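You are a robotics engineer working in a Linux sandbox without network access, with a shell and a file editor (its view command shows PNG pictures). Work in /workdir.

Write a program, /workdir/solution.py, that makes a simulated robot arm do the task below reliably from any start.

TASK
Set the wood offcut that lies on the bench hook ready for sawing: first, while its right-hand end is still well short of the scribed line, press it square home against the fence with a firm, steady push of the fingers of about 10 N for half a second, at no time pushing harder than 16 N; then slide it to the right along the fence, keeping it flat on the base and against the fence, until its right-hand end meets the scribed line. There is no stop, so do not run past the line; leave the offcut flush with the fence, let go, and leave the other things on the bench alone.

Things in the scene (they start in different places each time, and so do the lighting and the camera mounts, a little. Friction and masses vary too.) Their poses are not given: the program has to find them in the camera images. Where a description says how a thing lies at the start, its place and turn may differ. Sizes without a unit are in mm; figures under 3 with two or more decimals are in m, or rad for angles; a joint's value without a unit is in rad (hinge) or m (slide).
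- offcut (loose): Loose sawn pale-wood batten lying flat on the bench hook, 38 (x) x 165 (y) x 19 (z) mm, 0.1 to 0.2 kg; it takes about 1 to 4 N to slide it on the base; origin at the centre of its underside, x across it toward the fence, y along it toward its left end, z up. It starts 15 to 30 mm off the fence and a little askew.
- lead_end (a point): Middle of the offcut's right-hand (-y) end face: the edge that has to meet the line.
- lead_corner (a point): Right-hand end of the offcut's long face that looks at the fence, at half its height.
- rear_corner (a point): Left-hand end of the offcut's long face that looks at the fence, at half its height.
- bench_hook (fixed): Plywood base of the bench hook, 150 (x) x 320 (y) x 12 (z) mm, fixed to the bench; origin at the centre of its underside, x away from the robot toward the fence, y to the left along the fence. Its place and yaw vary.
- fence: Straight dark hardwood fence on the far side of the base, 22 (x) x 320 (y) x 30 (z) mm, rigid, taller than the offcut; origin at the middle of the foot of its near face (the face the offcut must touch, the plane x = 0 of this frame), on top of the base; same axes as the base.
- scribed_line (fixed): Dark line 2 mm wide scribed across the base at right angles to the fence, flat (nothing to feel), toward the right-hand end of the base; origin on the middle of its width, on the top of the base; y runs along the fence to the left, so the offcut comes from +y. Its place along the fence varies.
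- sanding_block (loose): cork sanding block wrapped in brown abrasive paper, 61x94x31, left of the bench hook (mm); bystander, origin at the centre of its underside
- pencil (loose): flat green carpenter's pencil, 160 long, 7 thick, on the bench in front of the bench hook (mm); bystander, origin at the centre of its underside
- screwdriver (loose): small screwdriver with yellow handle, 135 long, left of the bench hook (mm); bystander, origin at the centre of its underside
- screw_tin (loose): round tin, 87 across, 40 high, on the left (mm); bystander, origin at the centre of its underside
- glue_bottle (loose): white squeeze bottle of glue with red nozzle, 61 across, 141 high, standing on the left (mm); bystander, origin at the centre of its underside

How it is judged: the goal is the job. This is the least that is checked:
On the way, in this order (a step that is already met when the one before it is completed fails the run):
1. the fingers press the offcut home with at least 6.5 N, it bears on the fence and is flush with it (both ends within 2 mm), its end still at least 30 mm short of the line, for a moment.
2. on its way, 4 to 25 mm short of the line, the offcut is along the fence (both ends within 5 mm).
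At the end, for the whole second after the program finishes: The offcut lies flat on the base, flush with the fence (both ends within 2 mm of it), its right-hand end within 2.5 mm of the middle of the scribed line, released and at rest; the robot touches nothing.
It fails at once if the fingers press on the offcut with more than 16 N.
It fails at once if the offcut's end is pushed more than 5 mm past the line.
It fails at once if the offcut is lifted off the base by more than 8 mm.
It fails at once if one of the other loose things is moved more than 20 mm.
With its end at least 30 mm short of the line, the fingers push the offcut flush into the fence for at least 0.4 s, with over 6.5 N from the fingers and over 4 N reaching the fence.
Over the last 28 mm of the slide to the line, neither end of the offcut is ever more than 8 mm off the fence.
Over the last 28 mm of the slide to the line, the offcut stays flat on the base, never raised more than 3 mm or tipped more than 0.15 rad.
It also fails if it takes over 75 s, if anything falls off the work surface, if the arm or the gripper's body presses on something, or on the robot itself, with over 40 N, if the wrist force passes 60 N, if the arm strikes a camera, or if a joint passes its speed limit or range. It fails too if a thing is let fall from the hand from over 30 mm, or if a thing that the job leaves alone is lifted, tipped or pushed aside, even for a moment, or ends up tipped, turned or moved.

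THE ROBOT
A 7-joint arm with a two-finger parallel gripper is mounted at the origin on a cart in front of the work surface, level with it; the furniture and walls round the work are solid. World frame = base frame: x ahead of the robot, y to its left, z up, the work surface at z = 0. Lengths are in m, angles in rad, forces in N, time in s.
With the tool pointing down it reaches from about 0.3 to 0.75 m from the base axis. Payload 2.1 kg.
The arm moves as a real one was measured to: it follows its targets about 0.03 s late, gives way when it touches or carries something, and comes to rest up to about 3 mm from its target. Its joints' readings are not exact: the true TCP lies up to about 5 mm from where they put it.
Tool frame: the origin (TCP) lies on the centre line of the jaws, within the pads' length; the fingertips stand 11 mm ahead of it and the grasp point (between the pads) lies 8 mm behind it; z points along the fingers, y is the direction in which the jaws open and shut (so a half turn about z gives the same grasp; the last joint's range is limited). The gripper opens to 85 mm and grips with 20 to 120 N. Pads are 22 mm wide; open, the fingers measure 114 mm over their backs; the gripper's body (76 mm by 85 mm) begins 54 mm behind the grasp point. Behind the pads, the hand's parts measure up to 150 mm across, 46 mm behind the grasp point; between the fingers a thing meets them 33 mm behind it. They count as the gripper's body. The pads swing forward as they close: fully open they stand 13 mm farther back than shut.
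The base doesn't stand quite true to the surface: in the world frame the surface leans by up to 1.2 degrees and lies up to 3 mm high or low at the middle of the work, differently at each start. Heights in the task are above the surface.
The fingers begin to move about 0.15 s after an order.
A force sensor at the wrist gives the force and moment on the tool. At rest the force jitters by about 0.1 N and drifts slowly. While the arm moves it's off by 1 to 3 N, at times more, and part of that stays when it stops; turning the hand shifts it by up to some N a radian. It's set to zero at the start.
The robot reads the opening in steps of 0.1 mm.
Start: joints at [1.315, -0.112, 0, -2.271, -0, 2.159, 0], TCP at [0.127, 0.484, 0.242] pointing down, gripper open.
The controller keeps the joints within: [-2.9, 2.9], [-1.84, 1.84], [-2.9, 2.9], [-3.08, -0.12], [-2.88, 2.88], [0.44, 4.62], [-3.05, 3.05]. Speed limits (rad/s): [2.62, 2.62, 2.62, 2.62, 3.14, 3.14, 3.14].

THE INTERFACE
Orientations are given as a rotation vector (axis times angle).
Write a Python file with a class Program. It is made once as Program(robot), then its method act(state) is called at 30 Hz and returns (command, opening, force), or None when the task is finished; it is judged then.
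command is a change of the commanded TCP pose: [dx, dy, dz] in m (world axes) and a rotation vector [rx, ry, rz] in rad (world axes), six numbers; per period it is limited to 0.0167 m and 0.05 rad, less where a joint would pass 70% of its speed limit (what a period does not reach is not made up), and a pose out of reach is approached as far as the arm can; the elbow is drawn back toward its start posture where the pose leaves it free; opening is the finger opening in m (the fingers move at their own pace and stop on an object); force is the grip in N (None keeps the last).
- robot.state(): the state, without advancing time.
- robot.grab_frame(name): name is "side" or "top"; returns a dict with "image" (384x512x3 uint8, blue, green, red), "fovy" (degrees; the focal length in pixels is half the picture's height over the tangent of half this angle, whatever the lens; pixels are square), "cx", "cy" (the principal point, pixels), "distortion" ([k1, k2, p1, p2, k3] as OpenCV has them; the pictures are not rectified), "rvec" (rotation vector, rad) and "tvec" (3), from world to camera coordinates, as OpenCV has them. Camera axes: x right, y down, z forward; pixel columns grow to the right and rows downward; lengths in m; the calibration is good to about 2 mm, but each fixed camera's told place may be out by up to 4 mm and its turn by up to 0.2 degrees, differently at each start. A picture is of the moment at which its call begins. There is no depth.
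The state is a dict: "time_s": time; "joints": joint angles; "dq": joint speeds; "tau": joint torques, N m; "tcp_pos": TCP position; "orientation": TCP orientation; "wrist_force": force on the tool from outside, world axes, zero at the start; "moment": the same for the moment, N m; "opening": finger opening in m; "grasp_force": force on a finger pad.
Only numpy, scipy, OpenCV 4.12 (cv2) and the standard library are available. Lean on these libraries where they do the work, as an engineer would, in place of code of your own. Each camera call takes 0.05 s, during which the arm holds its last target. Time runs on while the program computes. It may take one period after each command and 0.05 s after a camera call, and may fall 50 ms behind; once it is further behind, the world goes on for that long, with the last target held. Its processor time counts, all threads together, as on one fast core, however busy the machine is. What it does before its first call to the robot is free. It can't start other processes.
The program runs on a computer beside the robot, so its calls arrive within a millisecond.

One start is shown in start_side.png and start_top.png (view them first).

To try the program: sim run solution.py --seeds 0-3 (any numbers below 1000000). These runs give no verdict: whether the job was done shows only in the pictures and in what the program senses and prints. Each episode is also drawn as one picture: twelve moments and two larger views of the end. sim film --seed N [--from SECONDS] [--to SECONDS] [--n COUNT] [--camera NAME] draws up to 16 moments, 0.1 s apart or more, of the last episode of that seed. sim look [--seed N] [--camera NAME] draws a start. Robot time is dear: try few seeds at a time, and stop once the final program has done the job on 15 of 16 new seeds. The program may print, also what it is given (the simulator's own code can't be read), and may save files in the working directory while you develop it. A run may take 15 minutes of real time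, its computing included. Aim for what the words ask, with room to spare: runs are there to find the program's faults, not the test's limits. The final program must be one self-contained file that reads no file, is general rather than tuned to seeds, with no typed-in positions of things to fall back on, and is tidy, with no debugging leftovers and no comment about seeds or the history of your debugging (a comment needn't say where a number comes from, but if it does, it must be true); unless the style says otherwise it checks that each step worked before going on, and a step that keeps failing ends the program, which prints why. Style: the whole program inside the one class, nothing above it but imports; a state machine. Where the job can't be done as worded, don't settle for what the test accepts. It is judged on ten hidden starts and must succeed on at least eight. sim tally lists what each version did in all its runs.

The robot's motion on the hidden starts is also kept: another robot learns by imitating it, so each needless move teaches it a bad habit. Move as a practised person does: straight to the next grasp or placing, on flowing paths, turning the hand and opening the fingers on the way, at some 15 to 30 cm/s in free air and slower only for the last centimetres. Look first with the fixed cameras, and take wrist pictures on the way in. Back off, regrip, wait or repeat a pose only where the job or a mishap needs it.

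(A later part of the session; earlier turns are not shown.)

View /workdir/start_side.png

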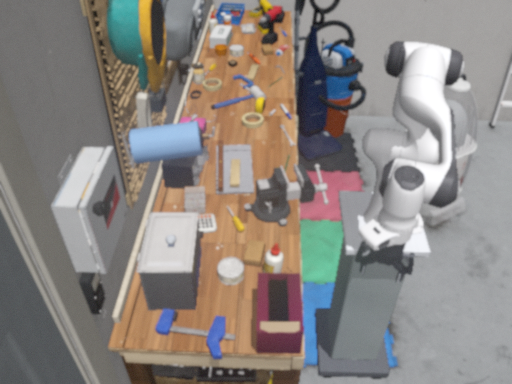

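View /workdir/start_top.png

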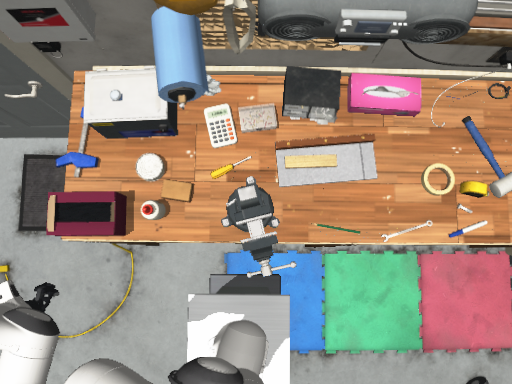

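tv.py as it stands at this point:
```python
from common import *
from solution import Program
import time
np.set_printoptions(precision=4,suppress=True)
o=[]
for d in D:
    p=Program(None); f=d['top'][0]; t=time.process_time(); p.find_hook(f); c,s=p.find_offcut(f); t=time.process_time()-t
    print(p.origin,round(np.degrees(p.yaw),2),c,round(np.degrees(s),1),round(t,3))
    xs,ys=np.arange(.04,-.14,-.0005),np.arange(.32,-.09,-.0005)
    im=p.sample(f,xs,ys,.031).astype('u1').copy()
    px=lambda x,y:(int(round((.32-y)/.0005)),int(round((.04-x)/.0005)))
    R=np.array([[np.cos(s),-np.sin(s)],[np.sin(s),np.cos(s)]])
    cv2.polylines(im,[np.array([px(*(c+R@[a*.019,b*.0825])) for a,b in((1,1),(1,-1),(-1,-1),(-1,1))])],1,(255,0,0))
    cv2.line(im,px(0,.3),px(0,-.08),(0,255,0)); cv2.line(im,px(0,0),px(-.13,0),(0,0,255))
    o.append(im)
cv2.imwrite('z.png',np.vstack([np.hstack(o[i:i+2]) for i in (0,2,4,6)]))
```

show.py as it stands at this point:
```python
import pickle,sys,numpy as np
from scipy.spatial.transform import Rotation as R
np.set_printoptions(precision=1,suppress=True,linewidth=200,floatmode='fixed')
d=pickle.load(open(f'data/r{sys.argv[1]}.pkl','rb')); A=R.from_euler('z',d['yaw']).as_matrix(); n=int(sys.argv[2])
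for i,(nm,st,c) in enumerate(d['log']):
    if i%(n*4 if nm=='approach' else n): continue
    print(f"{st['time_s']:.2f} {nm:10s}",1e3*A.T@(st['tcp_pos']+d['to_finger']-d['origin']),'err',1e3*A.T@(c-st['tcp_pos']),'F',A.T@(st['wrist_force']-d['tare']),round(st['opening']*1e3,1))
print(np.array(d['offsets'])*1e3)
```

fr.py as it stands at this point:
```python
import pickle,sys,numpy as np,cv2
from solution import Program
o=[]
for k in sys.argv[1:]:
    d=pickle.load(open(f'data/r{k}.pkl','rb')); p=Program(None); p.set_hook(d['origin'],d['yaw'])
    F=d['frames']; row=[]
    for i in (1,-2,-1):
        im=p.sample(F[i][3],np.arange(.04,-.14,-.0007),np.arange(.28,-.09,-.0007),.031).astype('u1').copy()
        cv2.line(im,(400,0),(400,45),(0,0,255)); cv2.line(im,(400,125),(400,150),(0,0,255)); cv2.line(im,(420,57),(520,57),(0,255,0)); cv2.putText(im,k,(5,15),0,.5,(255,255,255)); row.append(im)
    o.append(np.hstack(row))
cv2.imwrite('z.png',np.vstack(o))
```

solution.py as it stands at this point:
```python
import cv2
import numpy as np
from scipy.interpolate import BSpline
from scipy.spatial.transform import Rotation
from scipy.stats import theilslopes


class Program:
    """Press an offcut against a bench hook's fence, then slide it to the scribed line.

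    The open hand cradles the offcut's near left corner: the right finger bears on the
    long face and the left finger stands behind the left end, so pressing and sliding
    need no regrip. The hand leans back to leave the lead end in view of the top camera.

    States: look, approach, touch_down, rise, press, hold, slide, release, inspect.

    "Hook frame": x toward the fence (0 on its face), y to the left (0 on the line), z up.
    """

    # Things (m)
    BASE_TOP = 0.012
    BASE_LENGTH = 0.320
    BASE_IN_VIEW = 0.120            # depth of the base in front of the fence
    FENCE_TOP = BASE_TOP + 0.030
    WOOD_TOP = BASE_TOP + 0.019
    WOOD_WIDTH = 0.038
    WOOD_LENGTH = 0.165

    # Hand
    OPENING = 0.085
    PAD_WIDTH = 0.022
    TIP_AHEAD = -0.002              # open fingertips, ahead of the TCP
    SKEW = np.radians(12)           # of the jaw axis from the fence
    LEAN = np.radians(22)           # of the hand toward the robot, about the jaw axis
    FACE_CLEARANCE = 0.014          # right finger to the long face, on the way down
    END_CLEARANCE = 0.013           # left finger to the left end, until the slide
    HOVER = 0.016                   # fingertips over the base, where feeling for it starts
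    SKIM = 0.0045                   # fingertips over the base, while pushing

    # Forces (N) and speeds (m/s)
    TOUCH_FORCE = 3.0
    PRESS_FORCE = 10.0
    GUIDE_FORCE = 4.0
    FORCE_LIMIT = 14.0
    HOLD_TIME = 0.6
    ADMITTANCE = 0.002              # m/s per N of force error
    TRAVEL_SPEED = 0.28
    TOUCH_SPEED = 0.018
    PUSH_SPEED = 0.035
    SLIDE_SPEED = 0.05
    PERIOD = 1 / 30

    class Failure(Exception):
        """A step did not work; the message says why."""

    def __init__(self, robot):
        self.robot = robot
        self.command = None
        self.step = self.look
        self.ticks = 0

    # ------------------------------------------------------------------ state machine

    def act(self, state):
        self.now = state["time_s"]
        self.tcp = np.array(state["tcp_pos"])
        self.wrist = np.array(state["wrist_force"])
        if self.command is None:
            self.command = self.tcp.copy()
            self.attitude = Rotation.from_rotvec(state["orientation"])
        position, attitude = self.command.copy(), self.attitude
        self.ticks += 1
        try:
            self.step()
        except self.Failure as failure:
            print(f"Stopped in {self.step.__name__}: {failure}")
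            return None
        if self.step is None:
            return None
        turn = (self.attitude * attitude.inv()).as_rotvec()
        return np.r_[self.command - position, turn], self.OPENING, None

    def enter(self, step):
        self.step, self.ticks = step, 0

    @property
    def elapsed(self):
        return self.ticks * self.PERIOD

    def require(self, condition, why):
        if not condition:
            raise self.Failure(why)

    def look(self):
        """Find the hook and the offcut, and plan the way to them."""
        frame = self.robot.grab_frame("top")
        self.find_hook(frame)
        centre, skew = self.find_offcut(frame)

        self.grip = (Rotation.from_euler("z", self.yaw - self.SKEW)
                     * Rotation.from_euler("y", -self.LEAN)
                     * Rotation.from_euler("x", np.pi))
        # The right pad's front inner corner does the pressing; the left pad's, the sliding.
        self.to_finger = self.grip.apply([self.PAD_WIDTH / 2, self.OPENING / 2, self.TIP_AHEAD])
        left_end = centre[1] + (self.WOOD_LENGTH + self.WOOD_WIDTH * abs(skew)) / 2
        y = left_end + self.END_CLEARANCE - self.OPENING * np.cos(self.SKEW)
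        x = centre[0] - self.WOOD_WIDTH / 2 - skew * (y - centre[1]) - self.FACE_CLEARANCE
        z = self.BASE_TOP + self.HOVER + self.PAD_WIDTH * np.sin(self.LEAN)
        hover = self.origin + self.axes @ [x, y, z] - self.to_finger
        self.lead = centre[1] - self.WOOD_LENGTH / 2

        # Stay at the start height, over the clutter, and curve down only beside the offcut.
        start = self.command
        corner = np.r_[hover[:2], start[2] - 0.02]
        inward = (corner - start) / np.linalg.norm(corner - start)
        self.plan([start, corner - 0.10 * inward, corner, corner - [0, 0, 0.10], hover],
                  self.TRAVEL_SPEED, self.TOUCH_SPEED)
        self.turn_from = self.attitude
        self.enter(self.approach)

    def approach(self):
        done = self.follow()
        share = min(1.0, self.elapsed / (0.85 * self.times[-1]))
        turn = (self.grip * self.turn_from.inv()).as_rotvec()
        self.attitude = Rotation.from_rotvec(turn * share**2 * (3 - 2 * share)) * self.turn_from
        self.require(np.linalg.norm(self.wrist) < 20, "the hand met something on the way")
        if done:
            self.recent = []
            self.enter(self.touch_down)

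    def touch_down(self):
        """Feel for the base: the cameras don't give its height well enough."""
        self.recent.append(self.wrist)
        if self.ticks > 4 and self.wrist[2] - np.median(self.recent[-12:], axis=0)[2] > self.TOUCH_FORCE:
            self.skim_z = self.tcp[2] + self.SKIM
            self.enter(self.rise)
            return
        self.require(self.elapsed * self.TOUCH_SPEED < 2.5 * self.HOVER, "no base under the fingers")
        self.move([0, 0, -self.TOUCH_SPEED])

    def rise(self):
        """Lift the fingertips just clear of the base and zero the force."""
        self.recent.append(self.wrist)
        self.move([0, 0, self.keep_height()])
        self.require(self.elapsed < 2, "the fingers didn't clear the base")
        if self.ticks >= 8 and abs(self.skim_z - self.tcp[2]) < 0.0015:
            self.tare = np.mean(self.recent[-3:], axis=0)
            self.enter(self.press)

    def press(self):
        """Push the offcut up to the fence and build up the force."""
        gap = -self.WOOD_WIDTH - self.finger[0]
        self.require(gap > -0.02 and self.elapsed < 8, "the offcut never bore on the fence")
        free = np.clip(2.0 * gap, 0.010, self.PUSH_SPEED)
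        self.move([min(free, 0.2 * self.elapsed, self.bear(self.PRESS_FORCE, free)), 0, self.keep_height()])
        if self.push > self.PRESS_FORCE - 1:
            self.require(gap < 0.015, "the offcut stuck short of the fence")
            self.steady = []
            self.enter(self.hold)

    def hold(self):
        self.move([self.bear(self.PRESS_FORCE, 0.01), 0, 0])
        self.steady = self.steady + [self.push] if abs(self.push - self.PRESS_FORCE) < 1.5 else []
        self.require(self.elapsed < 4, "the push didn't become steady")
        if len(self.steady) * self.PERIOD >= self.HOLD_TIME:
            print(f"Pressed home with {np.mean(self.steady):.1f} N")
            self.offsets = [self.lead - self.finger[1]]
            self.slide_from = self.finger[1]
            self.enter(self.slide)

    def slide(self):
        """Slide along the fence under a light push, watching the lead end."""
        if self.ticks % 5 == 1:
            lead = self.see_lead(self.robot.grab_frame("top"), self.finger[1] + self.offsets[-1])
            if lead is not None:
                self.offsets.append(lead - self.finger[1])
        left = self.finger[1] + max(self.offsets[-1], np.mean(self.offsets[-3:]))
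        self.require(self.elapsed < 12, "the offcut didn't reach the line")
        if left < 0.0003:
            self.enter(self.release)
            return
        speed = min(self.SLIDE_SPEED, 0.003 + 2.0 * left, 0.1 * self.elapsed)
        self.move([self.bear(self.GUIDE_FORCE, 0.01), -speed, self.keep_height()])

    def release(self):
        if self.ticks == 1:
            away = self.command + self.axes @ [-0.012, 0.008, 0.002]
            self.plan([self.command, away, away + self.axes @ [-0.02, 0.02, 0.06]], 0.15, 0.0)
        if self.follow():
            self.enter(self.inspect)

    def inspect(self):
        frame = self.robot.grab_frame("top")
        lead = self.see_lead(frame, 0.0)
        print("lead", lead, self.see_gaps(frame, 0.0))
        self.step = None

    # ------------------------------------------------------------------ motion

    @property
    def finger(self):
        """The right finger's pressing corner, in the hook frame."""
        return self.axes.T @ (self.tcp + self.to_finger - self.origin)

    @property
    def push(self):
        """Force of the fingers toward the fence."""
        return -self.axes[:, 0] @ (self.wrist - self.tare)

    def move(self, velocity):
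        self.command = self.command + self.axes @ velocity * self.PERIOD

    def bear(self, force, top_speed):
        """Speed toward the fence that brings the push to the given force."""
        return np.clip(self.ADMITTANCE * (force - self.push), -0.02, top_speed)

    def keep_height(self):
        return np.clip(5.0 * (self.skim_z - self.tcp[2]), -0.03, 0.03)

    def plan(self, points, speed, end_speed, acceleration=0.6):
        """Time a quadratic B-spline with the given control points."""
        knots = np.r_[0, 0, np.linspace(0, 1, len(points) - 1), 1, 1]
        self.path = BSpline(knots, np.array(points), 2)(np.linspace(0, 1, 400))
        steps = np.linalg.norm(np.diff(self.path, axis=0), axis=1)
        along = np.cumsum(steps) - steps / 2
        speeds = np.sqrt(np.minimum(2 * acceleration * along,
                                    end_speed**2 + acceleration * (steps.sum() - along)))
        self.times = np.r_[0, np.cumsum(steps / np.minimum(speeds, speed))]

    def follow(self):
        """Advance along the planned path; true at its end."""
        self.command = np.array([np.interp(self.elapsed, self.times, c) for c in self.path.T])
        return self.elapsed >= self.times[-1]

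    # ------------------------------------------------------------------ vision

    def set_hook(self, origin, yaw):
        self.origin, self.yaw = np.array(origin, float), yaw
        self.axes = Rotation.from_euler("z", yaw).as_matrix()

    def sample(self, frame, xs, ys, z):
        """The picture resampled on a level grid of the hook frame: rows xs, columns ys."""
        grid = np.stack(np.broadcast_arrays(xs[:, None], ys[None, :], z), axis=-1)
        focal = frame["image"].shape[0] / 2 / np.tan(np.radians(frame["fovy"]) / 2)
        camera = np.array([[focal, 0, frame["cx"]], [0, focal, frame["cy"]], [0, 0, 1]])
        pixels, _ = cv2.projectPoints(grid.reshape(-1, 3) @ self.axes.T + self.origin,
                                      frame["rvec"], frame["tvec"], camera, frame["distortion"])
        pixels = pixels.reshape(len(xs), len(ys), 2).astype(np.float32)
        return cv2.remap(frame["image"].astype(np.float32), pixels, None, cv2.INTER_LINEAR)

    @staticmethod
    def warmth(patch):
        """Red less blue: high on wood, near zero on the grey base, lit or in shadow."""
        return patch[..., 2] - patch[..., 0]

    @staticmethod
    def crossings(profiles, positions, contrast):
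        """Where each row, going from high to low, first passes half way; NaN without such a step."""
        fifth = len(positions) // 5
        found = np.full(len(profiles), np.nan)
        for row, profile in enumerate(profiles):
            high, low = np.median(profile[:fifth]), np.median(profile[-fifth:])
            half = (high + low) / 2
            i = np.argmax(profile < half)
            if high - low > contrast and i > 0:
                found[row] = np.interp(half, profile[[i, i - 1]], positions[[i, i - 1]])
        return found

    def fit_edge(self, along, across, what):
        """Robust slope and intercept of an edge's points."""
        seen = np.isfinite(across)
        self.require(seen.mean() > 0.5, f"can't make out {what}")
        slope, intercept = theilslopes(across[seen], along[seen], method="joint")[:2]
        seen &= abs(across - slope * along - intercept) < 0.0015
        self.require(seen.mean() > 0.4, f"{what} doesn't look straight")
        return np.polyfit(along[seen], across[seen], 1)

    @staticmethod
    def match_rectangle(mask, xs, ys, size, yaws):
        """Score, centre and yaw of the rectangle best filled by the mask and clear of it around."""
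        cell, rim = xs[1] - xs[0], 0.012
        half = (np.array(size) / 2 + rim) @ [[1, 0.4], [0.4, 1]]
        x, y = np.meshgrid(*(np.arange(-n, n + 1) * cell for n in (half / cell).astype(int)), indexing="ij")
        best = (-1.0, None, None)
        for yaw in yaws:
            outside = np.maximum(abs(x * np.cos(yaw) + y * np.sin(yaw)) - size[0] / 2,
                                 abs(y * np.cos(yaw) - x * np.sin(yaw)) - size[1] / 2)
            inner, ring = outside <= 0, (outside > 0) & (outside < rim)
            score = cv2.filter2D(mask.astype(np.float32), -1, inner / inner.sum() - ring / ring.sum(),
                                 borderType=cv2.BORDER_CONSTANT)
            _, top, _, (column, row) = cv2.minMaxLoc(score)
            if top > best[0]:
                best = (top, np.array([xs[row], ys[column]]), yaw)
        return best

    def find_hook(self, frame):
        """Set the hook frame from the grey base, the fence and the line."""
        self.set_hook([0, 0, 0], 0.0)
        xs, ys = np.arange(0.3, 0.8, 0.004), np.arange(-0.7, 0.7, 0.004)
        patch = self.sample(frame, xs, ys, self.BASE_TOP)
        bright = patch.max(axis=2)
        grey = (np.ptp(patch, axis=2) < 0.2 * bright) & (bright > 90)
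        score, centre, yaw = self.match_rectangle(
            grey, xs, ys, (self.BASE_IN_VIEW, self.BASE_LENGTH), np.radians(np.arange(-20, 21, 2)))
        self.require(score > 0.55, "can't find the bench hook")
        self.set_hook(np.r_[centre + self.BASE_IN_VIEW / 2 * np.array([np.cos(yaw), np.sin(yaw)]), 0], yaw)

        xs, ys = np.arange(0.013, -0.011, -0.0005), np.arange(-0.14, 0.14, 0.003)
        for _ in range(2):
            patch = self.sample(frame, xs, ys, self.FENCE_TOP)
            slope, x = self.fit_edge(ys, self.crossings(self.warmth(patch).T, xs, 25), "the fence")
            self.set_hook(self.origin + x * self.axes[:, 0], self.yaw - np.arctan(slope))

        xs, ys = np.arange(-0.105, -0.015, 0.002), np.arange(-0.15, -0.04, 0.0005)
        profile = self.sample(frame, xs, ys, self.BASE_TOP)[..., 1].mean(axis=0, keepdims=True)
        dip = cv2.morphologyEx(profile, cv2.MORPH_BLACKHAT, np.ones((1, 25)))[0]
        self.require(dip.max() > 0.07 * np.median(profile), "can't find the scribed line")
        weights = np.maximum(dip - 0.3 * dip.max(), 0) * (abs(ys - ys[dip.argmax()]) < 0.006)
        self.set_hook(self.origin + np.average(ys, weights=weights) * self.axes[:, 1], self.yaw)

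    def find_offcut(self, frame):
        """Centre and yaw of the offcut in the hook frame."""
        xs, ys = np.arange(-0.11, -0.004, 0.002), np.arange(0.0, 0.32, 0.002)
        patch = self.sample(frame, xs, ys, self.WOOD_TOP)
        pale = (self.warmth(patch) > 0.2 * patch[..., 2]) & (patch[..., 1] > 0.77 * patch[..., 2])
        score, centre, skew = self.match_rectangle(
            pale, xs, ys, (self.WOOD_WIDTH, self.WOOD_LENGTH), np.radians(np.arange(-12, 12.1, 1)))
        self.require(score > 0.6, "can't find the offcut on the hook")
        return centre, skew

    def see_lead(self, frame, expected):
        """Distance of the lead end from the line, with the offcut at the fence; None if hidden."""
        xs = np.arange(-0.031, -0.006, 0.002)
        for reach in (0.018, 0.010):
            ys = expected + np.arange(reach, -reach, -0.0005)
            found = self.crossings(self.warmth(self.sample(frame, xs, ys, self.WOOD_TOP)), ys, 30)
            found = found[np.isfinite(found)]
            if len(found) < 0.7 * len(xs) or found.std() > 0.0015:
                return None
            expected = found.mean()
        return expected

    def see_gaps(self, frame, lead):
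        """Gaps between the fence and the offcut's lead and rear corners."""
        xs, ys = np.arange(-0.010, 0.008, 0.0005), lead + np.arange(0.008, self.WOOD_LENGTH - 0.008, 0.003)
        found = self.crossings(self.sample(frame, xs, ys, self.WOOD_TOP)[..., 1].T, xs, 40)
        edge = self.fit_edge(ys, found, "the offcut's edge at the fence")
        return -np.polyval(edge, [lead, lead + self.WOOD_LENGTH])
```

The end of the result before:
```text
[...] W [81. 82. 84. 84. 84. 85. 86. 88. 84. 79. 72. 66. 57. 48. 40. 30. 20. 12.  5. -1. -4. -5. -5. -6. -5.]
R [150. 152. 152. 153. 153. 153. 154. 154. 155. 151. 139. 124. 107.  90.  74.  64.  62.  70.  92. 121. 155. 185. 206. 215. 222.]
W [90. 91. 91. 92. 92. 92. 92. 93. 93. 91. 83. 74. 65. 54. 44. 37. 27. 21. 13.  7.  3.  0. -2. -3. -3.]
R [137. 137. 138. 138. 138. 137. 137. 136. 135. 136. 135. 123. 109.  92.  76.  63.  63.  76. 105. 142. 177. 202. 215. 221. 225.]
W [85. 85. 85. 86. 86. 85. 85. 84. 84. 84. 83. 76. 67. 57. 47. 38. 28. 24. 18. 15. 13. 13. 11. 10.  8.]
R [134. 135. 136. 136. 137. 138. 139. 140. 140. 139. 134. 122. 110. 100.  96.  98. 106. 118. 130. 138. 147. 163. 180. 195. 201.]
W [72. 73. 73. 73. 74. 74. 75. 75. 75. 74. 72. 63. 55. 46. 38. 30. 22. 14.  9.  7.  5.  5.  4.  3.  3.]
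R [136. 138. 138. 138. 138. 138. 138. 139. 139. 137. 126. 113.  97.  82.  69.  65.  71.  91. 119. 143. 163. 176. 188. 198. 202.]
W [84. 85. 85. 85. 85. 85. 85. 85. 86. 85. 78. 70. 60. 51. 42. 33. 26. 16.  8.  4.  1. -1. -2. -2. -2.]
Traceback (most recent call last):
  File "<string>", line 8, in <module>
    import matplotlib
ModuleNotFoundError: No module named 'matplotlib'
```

```bash
cd /workdir; python3 - <<'E'
s=open('solution.py').read()
def rep(a,b):
    global s
    assert s.count(a)==1,a
    s=s.replace(a,b)
def between(a,b,new):
    global s
    i=s.index(a); j=s.index(b,i) if b else len(s)
    s=s[:i]+new+s[j:]
rep('''    States: look, approach, touch_down, rise, press, hold, slide, release, inspect.
''','''    States: look, approach, touch_down, rise, press, hold, slide, release, inspect; and
    come_back, which leads to press again if the inspection finds the offcut out of place.
''')
rep('np.radians(22) ','np.radians(14) ')
rep('HOVER = 0.016','HOVER = 0.015')
rep('SKIM = 0.0045 ','SKIM = 0.0055 ')
rep('GUIDE_FORCE = 4.0','GUIDE_FORCE = 4.5')
rep('''    HOLD_TIME = 0.6
    ADMITTANCE = 0.002 ''','''    ADMITTANCE = 0.003 ''')
rep('TOUCH_SPEED = 0.018','TOUCH_SPEED = 0.022')
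rep('''    PERIOD = 1 / 30
''','''
    # Times (s) and checks
    PERIOD = 1 / 30
    HOLD_TIME = 0.6
    LINE_TOLERANCE = 0.0015
    FENCE_TOLERANCE = 0.002
    RETRIES = 2
''')
rep('''        self.ticks = 0

''','''        self.ticks = 0
        self.retries = 0
        self.failed = False

''')
rep('''        self.now = state["time_s"]
''','')
rep('''            return None
        if self.step is None:''','''            self.failed = True
            touching = self.step in (self.press, self.hold, self.slide)
            self.enter(self.release if touching else None)
        if self.step is None:''')
rep('''        centre, skew = self.find_offcut(frame)
''','''        centre, skew = self.find_offcut(frame)
        self.lead = centre[1] - self.WOOD_LENGTH / 2
        self.require(self.lead > 0.035, "the offcut lies too near the line to be pressed home first")
''')
rep('''        self.lead = centre[1] - self.WOOD_LENGTH / 2

        # Stay''','''
        # Stay''')
between('    def press(self)','    # ------------------------------------------------------------------ motion','''    def press(self):
        """Push the offcut up to the fence and build up the force."""
        gap = -self.WOOD_WIDTH - self.finger[0]
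        self.require(gap > -0.02 and self.elapsed < 8, "the offcut never bore on the fence")
        speed = min(np.clip(2.5 * gap, 0.014, self.PUSH_SPEED), 0.3 * self.elapsed)
        rise = self.unload() if self.push[0] > self.GUIDE_FORCE else self.keep_height()
        self.move([self.bear(self.PRESS_FORCE, speed), 0, rise])
        if self.push[0] > self.PRESS_FORCE - 1:
            self.require(gap < 0.015, "the offcut stuck short of the fence")
            self.steady = []
            self.enter(self.hold)

    def hold(self):
        """Keep up a steady, level push, and see that the offcut is home."""
        self.move([self.bear(self.PRESS_FORCE), 0, self.unload()])
        self.steady = self.steady + [self.push[0]] if abs(self.push[0] - self.PRESS_FORCE) < 1.5 else []
        self.require(self.elapsed < 4, "the push didn't become steady")
        if len(self.steady) * self.PERIOD < self.HOLD_TIME:
            return
        frame = self.robot.grab_frame("top")
        lead = self.see_lead(frame, self.lead)
        self.require(lead is not None, "can't see the offcut's end")
        gap = self.see_gap(frame, lead)
        self.require(gap < 1.5 * self.FENCE_TOLERANCE, f"the offcut stays {gap * 1e3:.1f} mm off the fence")
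        print(f"Pressed home with {np.mean(self.steady):.1f} N, {lead * 1e3:.0f} mm short of the line,"
              f" gap {gap * 1e3:.1f} mm")
        self.offsets = [lead - self.finger[1]]
        self.enter(self.slide)

    def slide(self):
        """Slide along the fence under a light push, watching the lead end.

        Between pictures the end is taken to move with the hand. It can only lag, as the
        finger slips, so this errs on the near side of the line.
        """
        if self.ticks % 7 == 0:
            lead = self.see_lead(self.robot.grab_frame("top"), self.finger[1] + self.offsets[-1])
            if lead is not None:
                self.offsets.append(lead - self.finger[1])
        remaining = self.finger[1] + np.mean(self.offsets[-2:])
        self.require(self.elapsed < 10, "the offcut didn't slide to the line")
        if remaining < 0.0003:
            self.enter(self.release)
            return
        speed = min(self.SLIDE_SPEED, 0.004 + 2.5 * remaining, 0.1 * self.elapsed)
        speed *= np.clip((self.FORCE_LIMIT - np.linalg.norm(self.push)) / 3, 0, 1)
        self.move([self.bear(self.GUIDE_FORCE), -speed, self.keep_height()])

    def release(self):
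        """Draw both fingers off the wood, then up and out of the camera's way."""
        if self.ticks == 1:
            self.clear = self.command + self.axes @ [-0.014, 0.007, 0]
            self.plan([self.command, self.clear, self.clear + self.axes @ [-0.03, 0.01, 0.07]],
                      self.TRAVEL_SPEED, 0.0)
        if self.follow():
            self.enter(None if self.failed else self.inspect)

    def inspect(self):
        frame = self.robot.grab_frame("top")
        self.lead = self.see_lead(frame, 0.0)
        self.require(self.lead is not None, "can't see the offcut's end at the line")
        gap = self.see_gap(frame, self.lead)
        result = f"the end is {self.lead * 1e3:+.1f} mm short of the line, gap {gap * 1e3:.1f} mm"
        self.require(self.lead > -0.0025, result)
        if self.lead < self.LINE_TOLERANCE and gap < self.FENCE_TOLERANCE:
            print(f"Done: {result}")
            self.enter(None)
            return
        self.retries += 1
        self.require(self.retries <= self.RETRIES, result)
        print(f"Going back: {result}")
        beside = self.clear + self.axes @ [-max(gap, 0), max(self.lead, 0), 0]
        self.plan([self.command, beside + [0, 0, 0.03], beside], self.TRAVEL_SPEED, 0.0)
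        self.enter(self.come_back)

    def come_back(self):
        if self.follow():
            self.recent = []
            self.enter(self.rise)

''')
between('    @property\n    def push','    def keep_height','''    @property
    def push(self):
        """Force of the fingers on the offcut, in the hook frame."""
        return self.axes.T @ (self.tare - self.wrist)

    def move(self, velocity):
        self.command = self.command + self.axes @ velocity * self.PERIOD

    def bear(self, force, top_speed=0.01):
        """Speed toward the fence that brings the push to the given force."""
        return np.clip(self.ADMITTANCE * (force - self.push[0]), -0.015, top_speed)

    def unload(self):
        """Upward speed that keeps the gripping pad from dragging the wood up or down."""
        return np.clip(-0.4 * self.ADMITTANCE * self.push[2], -0.005, 0.005)

''')
between('        xs, ys = np.arange(0.013','        xs, ys = np.arange(-0.105','''        # The fence: roughly where its brown ends, then exactly where its top meets its dark face.
        xs, ys = np.arange(0.013, -0.011, -0.0005), np.arange(-0.14, 0.14, 0.003)
        self.align_to_fence(self.warmth(self.sample(frame, xs, ys, self.FENCE_TOP)), xs, ys)
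        xs = np.arange(0.009, -0.005, -0.0005)
        self.align_to_fence(np.minimum.accumulate(self.sample(frame, xs, ys, self.FENCE_TOP)[..., 2]), xs, ys)

''')
rep('''    def find_offcut''','''    def align_to_fence(self, patch, xs, ys):
        (slope, x), _ = self.fit_edge(ys, self.crossings(patch.T, xs, 12), "the fence")
        self.set_hook(self.origin + x * self.axes[:, 0], self.yaw - np.arctan(slope))

    def find_offcut''')
between('    def fit_edge','    @staticmethod\n    def match','''    def fit_edge(self, along, across, what):
        """Robust line (slope, intercept) through an edge's points, and where it was seen."""
        seen = np.isfinite(across)
        self.require(seen.sum() >= 8, f"can't make out {what}")
        slope, intercept = theilslopes(across[seen], along[seen], method="joint")[:2]
        seen &= abs(across - slope * along - intercept) < 0.0015
        self.require(seen.sum() >= 8, f"{what} doesn't look straight")
        return np.polyfit(along[seen], across[seen], 1), along[seen]

''')
rep('''        pale = (self.warmth(patch) > 0.2 * patch[..., 2]) & (patch[..., 1] > 0.77 * patch[..., 2])
''','')
rep('            pale, xs','            self.pale(patch), xs')
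rep('''    @staticmethod
    def crossings''','''    def pale(self, patch):
        """Mask of the offcut's colour."""
        return (self.warmth(patch) > 0.2 * patch[..., 2]) & (patch[..., 1] > 0.77 * patch[..., 2])

    @staticmethod
    def crossings''')
between('    def see_gaps',None,'''    def see_gap(self, frame, lead):
        """Widest gap between the fence and the stretch of the offcut that the arm doesn't hide."""
        xs, ys = np.arange(-0.014, 0.008, 0.0005), lead + np.arange(0.005, self.WOOD_LENGTH - 0.005, 0.002)
        patch = self.sample(frame, xs, ys, self.WOOD_TOP)
        found = self.crossings(patch[..., 1].T, xs, 30)
        found[~self.pale(patch[xs < -0.006]).all(axis=0)] = np.nan
        edge, seen = self.fit_edge(ys, found, "the offcut's edge at the fence")
        return -np.polyval(edge, seen).min()
''')
open('solution.py','w').write(s)
E
sed -i 's/s.frames.append((s.now,/s.frames.append((0,/' wrap.txt; python3 tv.py;  cat solution.py wrap.txt > dev.py; sim run dev.py --seeds 4; sim run dev.py --seeds 1;sim run dev.py --seeds 6; python3 show.py 562446 2 | grep -v approach; python3 fr.py 562446 600760 815569
```

View /workdir/z.png

```text
[ 0.5713 -0.3791  0.    ] -9.47 [-0.036  0.146] 1.0 0.118
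[ 0.6147 -0.3724  0.    ] 10.24 [-0.044  0.168] 1.0 0.106
[ 0.6388 -0.389   0.    ] -0.01 [-0.038  0.15 ] 0.0 0.188
[ 0.6106 -0.4065  0.    ] 1.87 [-0.048  0.172] -1.0 0.198
[ 0.5538 -0.5083  0.    ] -9.75 [-0.048  0.178] 4.0 0.178
[ 0.529 -0.438  0.   ] -5.26 [-0.05   0.154] 1.0 0.177
[ 0.5411 -0.4333  0.    ] 9.41 [-0.042  0.16 ] -3.0 0.202
[ 0.5423 -0.4136  0.    ] -6.46 [-0.038  0.154] -2.0 0.198
seed 4: ran (14.55 s, 0.07 s of it while the program computed)
  peaks (forces smoothed over 0.04 s; joint_speed as a share of its limit): {'wrist_N': 11.13, 'joint_speed': 0.35}
  printed:
    Pressed home with 9.9 N, 93 mm short of the line, gap 1.3 mm
    Stopped in inspect: can't see the offcut's end at the line
    key 562446
seed 4 drawn, picture: /workdir/pics/film_10_4.png
1 run
seed 1: ran (13.76 s, 0.06 s of it while the program computed)
  peaks (forces smoothed over 0.04 s; joint_speed as a share of its limit): {'wrist_N': 10.06, 'joint_speed': 0.4}
  printed:
    Pressed home with 9.8 N, 83 mm short of the line, gap 1.7 mm
    Done: the end is +0.3 mm short of the line, gap 1.6 mm
    key 600760
seed 1 drawn, picture: /workdir/pics/film_11_1.png
1 run
seed 6: ran (22.1 s, 0.05 s of it while the program computed)
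  peaks (forces smoothed over 0.04 s; joint_speed as a share of its limit): {'wrist_N': 10.56, 'joint_speed': 0.72}
  printed:
    Pressed home with 9.2 N, 77 mm short of the line, gap 2.6 mm
    Going back: the end is -0.3 mm short of the line, gap 2.6 mm
    Pressed home with 9.6 N, -0 mm short of the line, gap 2.5 mm
    Going back: the end is +0.8 mm short of the line, gap 2.7 mm
    Pressed home with 9.9 N, 1 mm short of the line, gap 2.6 mm
    Stopped in inspect: the end is +0.0 mm short of the line, gap 2.6 mm
    key 815569
seed 6 drawn, picture: /workdir/pics/film_12_6.png
1 run
0.00 look       [-588.1  860.6  246.3] err [0.0 0.0 0.0] F [ 0.3 -0.8  0.3] 85.4
4.38 touch_down [-83.4 193.5  31.9] err [ 1.4 -1.8 -1.0] F [ 0.3  0.0 -0.3] 85.0
4.45 touch_down [-83.2 193.7  30.9] err [ 1.2 -2.0 -1.6] F [ 0.4 -0.1  0.1] 85.0
4.52 touch_down [-83.2 193.7  30.2] err [ 1.2 -2.0 -2.3] F [0.4 0.4 0.3] 85.0
4.58 touch_down [-83.3 193.5  29.1] err [ 1.4 -1.8 -2.6] F [ 0.3  0.6 -0.1] 85.0
4.65 touch_down [-83.5 193.3  27.4] err [ 1.5 -1.6 -2.4] F [1.1 0.0 0.2] 85.0
4.72 touch_down [-83.5 193.3  25.6] err [ 1.6 -1.6 -2.1] F [ 0.8 -0.1 -0.3] 85.0
4.78 touch_down [-83.4 193.4  24.0] err [ 1.5 -1.7 -1.9] F [ 0.6 -0.5  1.1] 85.0
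4.85 touch_down [-83.3 193.5  22.5] err [ 1.4 -1.8 -1.9] F [0.8 0.4 0.9] 85.0
4.92 touch_down [-83.3 193.5  21.2] err [ 1.4 -1.8 -2.1] F [0.7 0.6 0.4] 85.0
4.98 touch_down [-83.4 193.4  19.9] err [ 1.4 -1.7 -2.2] F [0.1 0.1 0.3] 85.0
5.05 touch_down [-83.4 193.3  18.4] err [ 1.4 -1.6 -2.2] F [0.4 0.8 0.4] 85.0
5.12 rise       [-83.1 193.2  18.1] err [ 1.2 -1.6 -1.0] F [-4.9  1.9  8.1] 85.0
5.18 rise       [-83.1 193.2  18.3] err [ 1.1 -1.5  0.5] F [-2.7  1.7  3.0] 85.0
5.25 rise       [-82.8 193.1  18.6] err [ 0.9 -1.4  1.9] F [ 0.7  0.2 -0.3] 85.0
5.32 rise       [-82.2 192.8  19.7] err [ 0.2 -1.1  2.2] F [0.6 0.1 0.1] 85.0
5.38 rise       [-81.3 192.5  21.5] err [-0.7 -0.8  1.2] F [-0.1  0.0  0.2] 85.0
5.45 press      [-81.0 192.5  23.0] err [-0.7 -0.9  0.0] F [ 0.3 -0.0 -0.0] 85.0
5.52 press      [-81.0 192.6  23.6] err [ 1.1 -0.9 -0.5] F [0.7 0.1 0.3] 85.0
5.58 press      [-80.8 192.7  23.6] err [ 2.9 -1.0 -0.6] F [0.2 0.3 0.2] 85.0
5.65 press      [-79.5 193.0  23.9] err [ 3.6 -1.3 -1.0] F [0.1 0.4 0.1] 85.0
5.72 press      [-77.1 193.3  24.1] err [ 3.3 -1.7 -1.4] F [ 0.6 -0.3  1.3] 85.0
5.78 press      [-74.5 193.5  23.9] err [ 2.9 -1.8 -1.4] F [ 0.5 -0.1  0.8] 85.0
5.85 press      [-72.3 193.3  23.5] err [ 2.7 -1.6 -1.0] F [ 0.0 -0.4 -0.0] 85.0
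5.92 press      [-70.3 193.0  23.2] err [ 2.8 -1.4 -0.6] F [ 0.1 -0.5 -0.2] 85.0
5.98 press      [-68.4 193.0  23.2] err [ 2.9 -1.3 -0.4] F [ 0.6 -0.5 -0.0] 85.0
6.05 press      [-66.4 193.1  23.5] err [ 3.0 -1.4 -0.7] F [ 0.8  0.3 -0.3] 85.0
6.12 press      [-64.3 193.2  23.8] err [ 2.9 -1.5 -1.1] F [ 0.2 -0.1 -0.0] 85.0
6.18 press      [-62.1 193.3  23.9] err [ 2.9 -1.6 -1.3] F [0.2 0.0 0.3] 85.0
6.25 press      [-60.2 193.2  23.6] err [ 3.0 -1.5 -1.0] F [-0.5  0.2  1.1] 85.0
6.32 press      [-58.4 193.1  23.4] err [ 3.0 -1.4 -0.8] F [-0.5 -0.4  0.8] 85.0
6.38 press      [-56.5 193.1  23.4] err [ 3.0 -1.4 -0.8] F [ 0.3 -0.3  0.5] 85.0
6.45 press      [-54.6 193.1  23.5] err [ 3.2 -1.4 -0.9] F [-0.2 -0.1 -0.0] 85.0
6.52 press      [-52.7 193.2  23.5] err [ 3.2 -1.5 -0.9] F [0.1 0.4 0.4] 85.0
6.58 press      [-50.6 193.2  23.5] err [ 3.1 -1.5 -0.8] F [-0.5  0.4  0.2] 85.0
6.65 press      [-48.6 193.2  23.4] err [ 3.0 -1.5 -0.7] F [ 0.0 -0.2  0.5] 85.0
6.72 press      [-46.7 193.2  23.4] err [ 2.6 -1.5 -0.7] F [0.1 0.2 0.1] 85.0
6.78 press      [-45.1 193.2  23.4] err [ 2.2 -1.5 -0.7] F [ 0.0  0.1 -0.3] 85.0
6.85 press      [-43.8 193.2  23.4] err [ 2.0 -1.5 -0.6] F [0.1 0.3 0.2] 85.0
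6.92 press      [-42.9 193.1  23.4] err [ 2.0 -1.5 -0.6] F [0.3 0.3 0.5] 85.0
6.98 press      [-42.1 193.1  23.4] err [ 2.1 -1.4 -0.6] F [0.8 0.1 0.2] 85.0
7.05 press      [-41.2 193.1  23.5] err [ 2.2 -1.4 -0.6] F [-0.0  0.1  0.4] 85.0
7.12 press      [-40.3 193.1  23.5] err [ 2.2 -1.4 -0.6] F [ 0.2 -0.1 -0.3] 85.0
7.18 press      [-39.3 193.1  23.4] err [ 2.1 -1.4 -0.5] F [ 0.4 -0.1  0.1] 85.0
7.25 press      [-38.4 193.1  23.5] err [ 2.1 -1.4 -0.5] F [ 0.1  0.1 -0.0] 85.0
7.32 press      [-37.4 193.1  23.5] err [ 2.1 -1.4 -0.5] F [0.7 0.1 0.6] 85.0
7.38 press      [-36.5 193.1  23.5] err [ 2.1 -1.5 -0.5] F [ 0.1 -0.0 -0.1] 85.0
7.45 press      [-35.6 193.2  23.5] err [ 2.1 -1.5 -0.5] F [-0.2  0.1 -0.2] 85.0
7.52 press      [-34.7 193.1  23.5] err [ 2.1 -1.5 -0.5] F [-0.4 -0.2 -0.2] 85.0
7.58 press      [-33.8 193.1  23.4] err [ 2.2 -1.4 -0.4] F [-0.4 -0.2 -0.2] 85.0
7.65 press      [-33.0 193.0  23.4] err [ 2.3 -1.3 -0.4] F [-0.3  0.4 -0.0] 85.0
7.72 press      [-32.6 193.0  23.3] err [ 2.8 -1.3 -0.1] F [-1.9  0.1  1.0] 85.0
7.78 press      [-32.4 193.0  23.3] err [ 3.6 -1.3 -0.1] F [-3.0  0.2  1.1] 85.0
7.85 press      [-32.3 192.9  23.4] err [ 4.4 -1.3 -0.1] F [-3.9  0.4  1.4] 85.0
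7.92 press      [-32.1 192.9  23.4] err [ 5.1 -1.3  0.0] F [-5.7  1.1  2.4] 85.0
7.98 press      [-32.0 192.9  23.4] err [ 5.7 -1.3  0.1] F [-6.8  1.2  2.5] 85.0
8.05 press      [-31.9 192.9  23.5] err [ 6.2 -1.3  0.3] F [-7.4  1.0  2.6] 85.0
8.12 press      [-31.8 192.9  23.5] err [ 6.5 -1.3  0.5] F [-8.2  1.0  2.6] 85.0
8.18 press      [-31.8 193.0  23.5] err [ 6.8 -1.3  0.6] F [-8.5  0.9  2.4] 85.0
8.25 press      [-31.8 193.0  23.5] err [ 7.0 -1.3  0.8] F [-8.7  1.2  2.5] 85.0
8.32 press      [-31.7 193.0  23.6] err [ 7.2 -1.3  1.0] F [-9.0  1.4  2.2] 85.0
8.38 hold       [-31.7 193.0  23.6] err [ 7.3 -1.3  1.1] F [-9.3  1.1  2.1] 85.0
8.45 hold       [-31.7 193.0  23.6] err [ 7.4 -1.3  1.3] F [-9.6  1.3  2.1] 85.0
8.52 hold       [-31.7 193.0  23.6] err [ 7.4 -1.3  1.4] F [-9.8  1.3  2.1] 85.0
8.58 hold       [-31.6 193.0  23.6] err [ 7.4 -1.3  1.6] F [-9.8  1.2  2.2] 85.0
8.65 hold       [-31.6 193.0  23.6] err [ 7.4 -1.3  1.8] F [-9.8  1.3  2.2] 85.0
8.72 hold       [-31.6 193.0  23.6] err [ 7.4 -1.3  2.0] F [-10.1   1.4   2.2] 85.0
8.78 hold       [-31.6 193.0  23.6] err [ 7.4 -1.3  2.1] F [-10.1   1.4   2.3] 85.0
8.85 hold       [-31.6 193.0  23.7] err [ 7.3 -1.3  2.3] F [-10.3   1.4   2.3] 85.0
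8.92 hold       [-31.6 193.0  23.6] err [ 7.2 -1.3  2.5] F [-10.3   1.5   2.3] 85.0
9.03 slide      [-31.6 193.0  23.7] err [ 6.3 -1.6  2.4] F [-10.0   1.4   2.1] 85.0
9.10 slide      [-31.7 192.9  23.7] err [ 5.3 -2.3  2.4] F [-9.4  2.0  2.2] 85.0
9.17 slide      [-31.8 192.8  23.7] err [ 4.7 -3.4  2.3] F [-8.0  2.7  1.7] 85.0
9.28 slide      [-32.0 192.3  23.8] err [ 4.5 -4.6  2.2] F [-5.3  2.5  0.2] 85.0
9.35 slide      [-32.1 191.1  23.9] err [ 4.6 -5.5  1.9] F [-4.2  2.1 -0.4] 85.0
9.42 slide      [-32.1 188.8  24.3] err [ 4.8 -5.8  1.3] F [-3.9  2.4 -1.2] 85.0
9.48 slide      [-32.1 185.7  24.6] err [ 4.9 -5.6  0.6] F [-3.7  2.0 -0.3] 85.0
9.60 slide      [-31.9 181.4  24.1] err [ 4.8 -4.7  0.9] F [-4.2  1.5 -0.7] 85.0
9.67 slide      [-31.8 179.7  23.6] err [ 4.6 -6.3  1.4] F [-5.5  3.4  2.2] 85.0
9.73 slide      [-31.9 177.1  23.8] err [ 4.6 -7.1  1.1] F [-4.3  1.9 -0.4] 85.0
9.85 slide      [-31.8 170.3  23.8] err [ 4.6 -3.6  1.0] F [-4.0  0.0 -0.3] 85.0
9.92 slide      [-31.7 168.3  23.6] err [ 4.3 -4.9  1.1] F [-5.2  1.9  1.4] 85.0
9.98 slide      [-31.8 166.5  23.8] err [ 4.4 -6.5  0.8] F [-4.1  1.4  0.2] 85.0
10.05 slide      [-31.8 163.3  23.8] err [ 4.3 -6.6  0.7] F [-5.5  1.7 -0.6] 85.0
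10.17 slide      [-31.7 157.9  23.7] err [ 4.3 -4.5  0.8] F [-4.3  1.6  1.0] 85.0
10.23 slide      [-31.7 156.0  23.8] err [ 4.2 -6.0  0.6] F [-4.5  3.5  0.6] 85.0
10.30 slide      [-31.7 153.3  23.8] err [ 4.3 -6.6  0.5] F [-4.4  2.5  0.2] 85.0
10.42 slide      [-31.6 147.3  23.7] err [ 4.1 -4.0  0.5] F [-4.7  1.8  0.3] 85.0
10.48 slide      [-31.6 145.4  23.7] err [ 4.1 -5.4  0.4] F [-5.0  2.4  1.1] 85.0
10.55 slide      [-31.6 143.3  23.8] err [ 4.0 -6.6  0.3] F [-4.8  2.6  0.8] 85.0
10.62 slide      [-31.6 139.9  23.8] err [ 4.1 -6.6  0.2] F [-4.4  2.3  0.7] 85.0
10.73 slide      [-31.5 134.6  23.7] err [ 4.0 -4.6  0.2] F [-4.6  1.3  1.1] 85.0
10.80 slide      [-31.5 132.9  23.7] err [ 4.0 -6.2  0.1] F [-4.3  2.4  1.5] 85.0
10.87 slide      [-31.5 130.2  23.8] err [ 4.0 -6.8 -0.0] F [-4.9  2.7  1.4] 85.0
10.98 slide      [-31.4 124.1  23.7] err [ 3.9 -4.1 -0.0] F [-3.8  2.5  1.9] 85.0
11.05 slide      [-31.3 122.1  23.7] err [ 3.8 -5.5 -0.1] F [-5.1  3.4  2.8] 85.0
11.12 slide      [-31.4 120.0  23.8] err [ 3.8 -6.7 -0.2] F [-5.0  2.8  2.4] 85.0
11.18 slide      [-31.3 116.7  23.8] err [ 3.8 -6.5 -0.3] F [-4.3  1.6  1.5] 85.0
11.30 slide      [-31.2 111.5  23.7] err [ 3.7 -3.6 -0.3] F [-4.7  2.2  2.6] 85.0
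11.37 slide      [-31.2 110.4  23.7] err [ 3.6 -4.5 -0.4] F [-5.5  3.0  2.8] 85.0
11.43 slide      [-31.3 109.1  23.8] err [ 3.6 -5.0 -0.5] F [-4.6  3.0  2.1] 85.0
11.55 slide      [-31.2 106.1  23.7] err [ 3.6 -3.4 -0.5] F [-4.6  2.7  2.6] 85.0
11.62 slide      [-31.2 105.1  23.7] err [ 3.5 -3.6 -0.6] F [-5.0  2.8  2.9] 85.0
11.68 slide      [-31.2 104.5  23.7] err [ 3.5 -4.0 -0.7] F [-4.4  2.9  2.7] 85.0
11.75 slide      [-31.2 103.6  23.7] err [ 3.5 -4.1 -0.7] F [-4.4  3.3  2.9] 85.0
11.87 slide      [-31.2 102.3  23.7] err [ 3.4 -3.4 -0.7] F [-4.7  2.6  3.5] 85.0
11.93 slide      [-31.2 102.0  23.7] err [ 3.4 -3.6 -0.8] F [-4.8  2.8  3.8] 85.0
12.00 slide      [-31.2 101.5  23.7] err [ 3.4 -3.7 -0.9] F [-4.3  2.7  3.5] 85.0
12.12 slide      [-31.1 100.6  23.7] err [ 3.3 -3.2 -0.9] F [-4.5  2.8  3.5] 85.0
12.18 slide      [-31.2 100.4  23.7] err [ 3.3 -3.1 -0.9] F [-4.7  3.2  3.9] 85.0
12.25 release    [-31.2 100.3  23.7] err [ 2.0 -2.4 -0.8] F [-4.6  3.3  3.5] 85.0
12.32 release    [-31.3 100.4  23.6] err [-1.4 -0.9  0.9] F [-3.3  2.2  3.9] 85.0
12.38 release    [-32.2 100.7  24.0] err [-5.4  1.0  4.9] F [ 1.5 -1.0  0.6] 85.0
12.45 release    [-35.2 101.8  26.3] err [-8.0  2.2  9.9] F [ 1.5 -0.7 -1.4] 85.0
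12.52 release    [-40.8 104.0  32.6] err [-8.5  2.3 13.4] F [ 1.0 -1.1 -1.7] 85.0
12.58 release    [-46.8 106.3  43.9] err [-7.7  2.0 11.8] F [ 0.9  0.9 -1.3] 85.0
12.65 release    [-53.0 108.7  56.9] err [-6.0  1.2  7.5] F [1.2 0.9 0.9] 85.0
12.72 release    [-58.3 110.6  68.0] err [-4.3  0.5  3.9] F [-0.6  1.0  1.4] 85.0
12.78 release    [-62.2 111.9  75.7] err [-3.3  0.2  2.7] F [0.7 0.1 1.4] 85.0
12.85 release    [-65.0 112.8  80.6] err [-2.9  0.2  3.1] F [0.0 0.1 0.4] 85.0
12.92 release    [-67.2 113.5  84.2] err [-2.4  0.1  3.6] F [ 0.2 -0.2  0.3] 85.0
12.98 release    [-69.0 114.1  87.7] err [-1.9 -0.1  2.9] F [ 0.9 -0.1  0.8] 85.0
13.05 release    [-70.3 114.6  91.1] err [-1.3 -0.4  1.2] F [0.0 0.3 1.2] 85.0
13.12 release    [-71.2 114.9  93.3] err [-0.6 -0.7 -0.6] F [0.3 0.1 0.2] 85.0
[-100.1  -99.9 -100.2 -100.1 -100.1]
```

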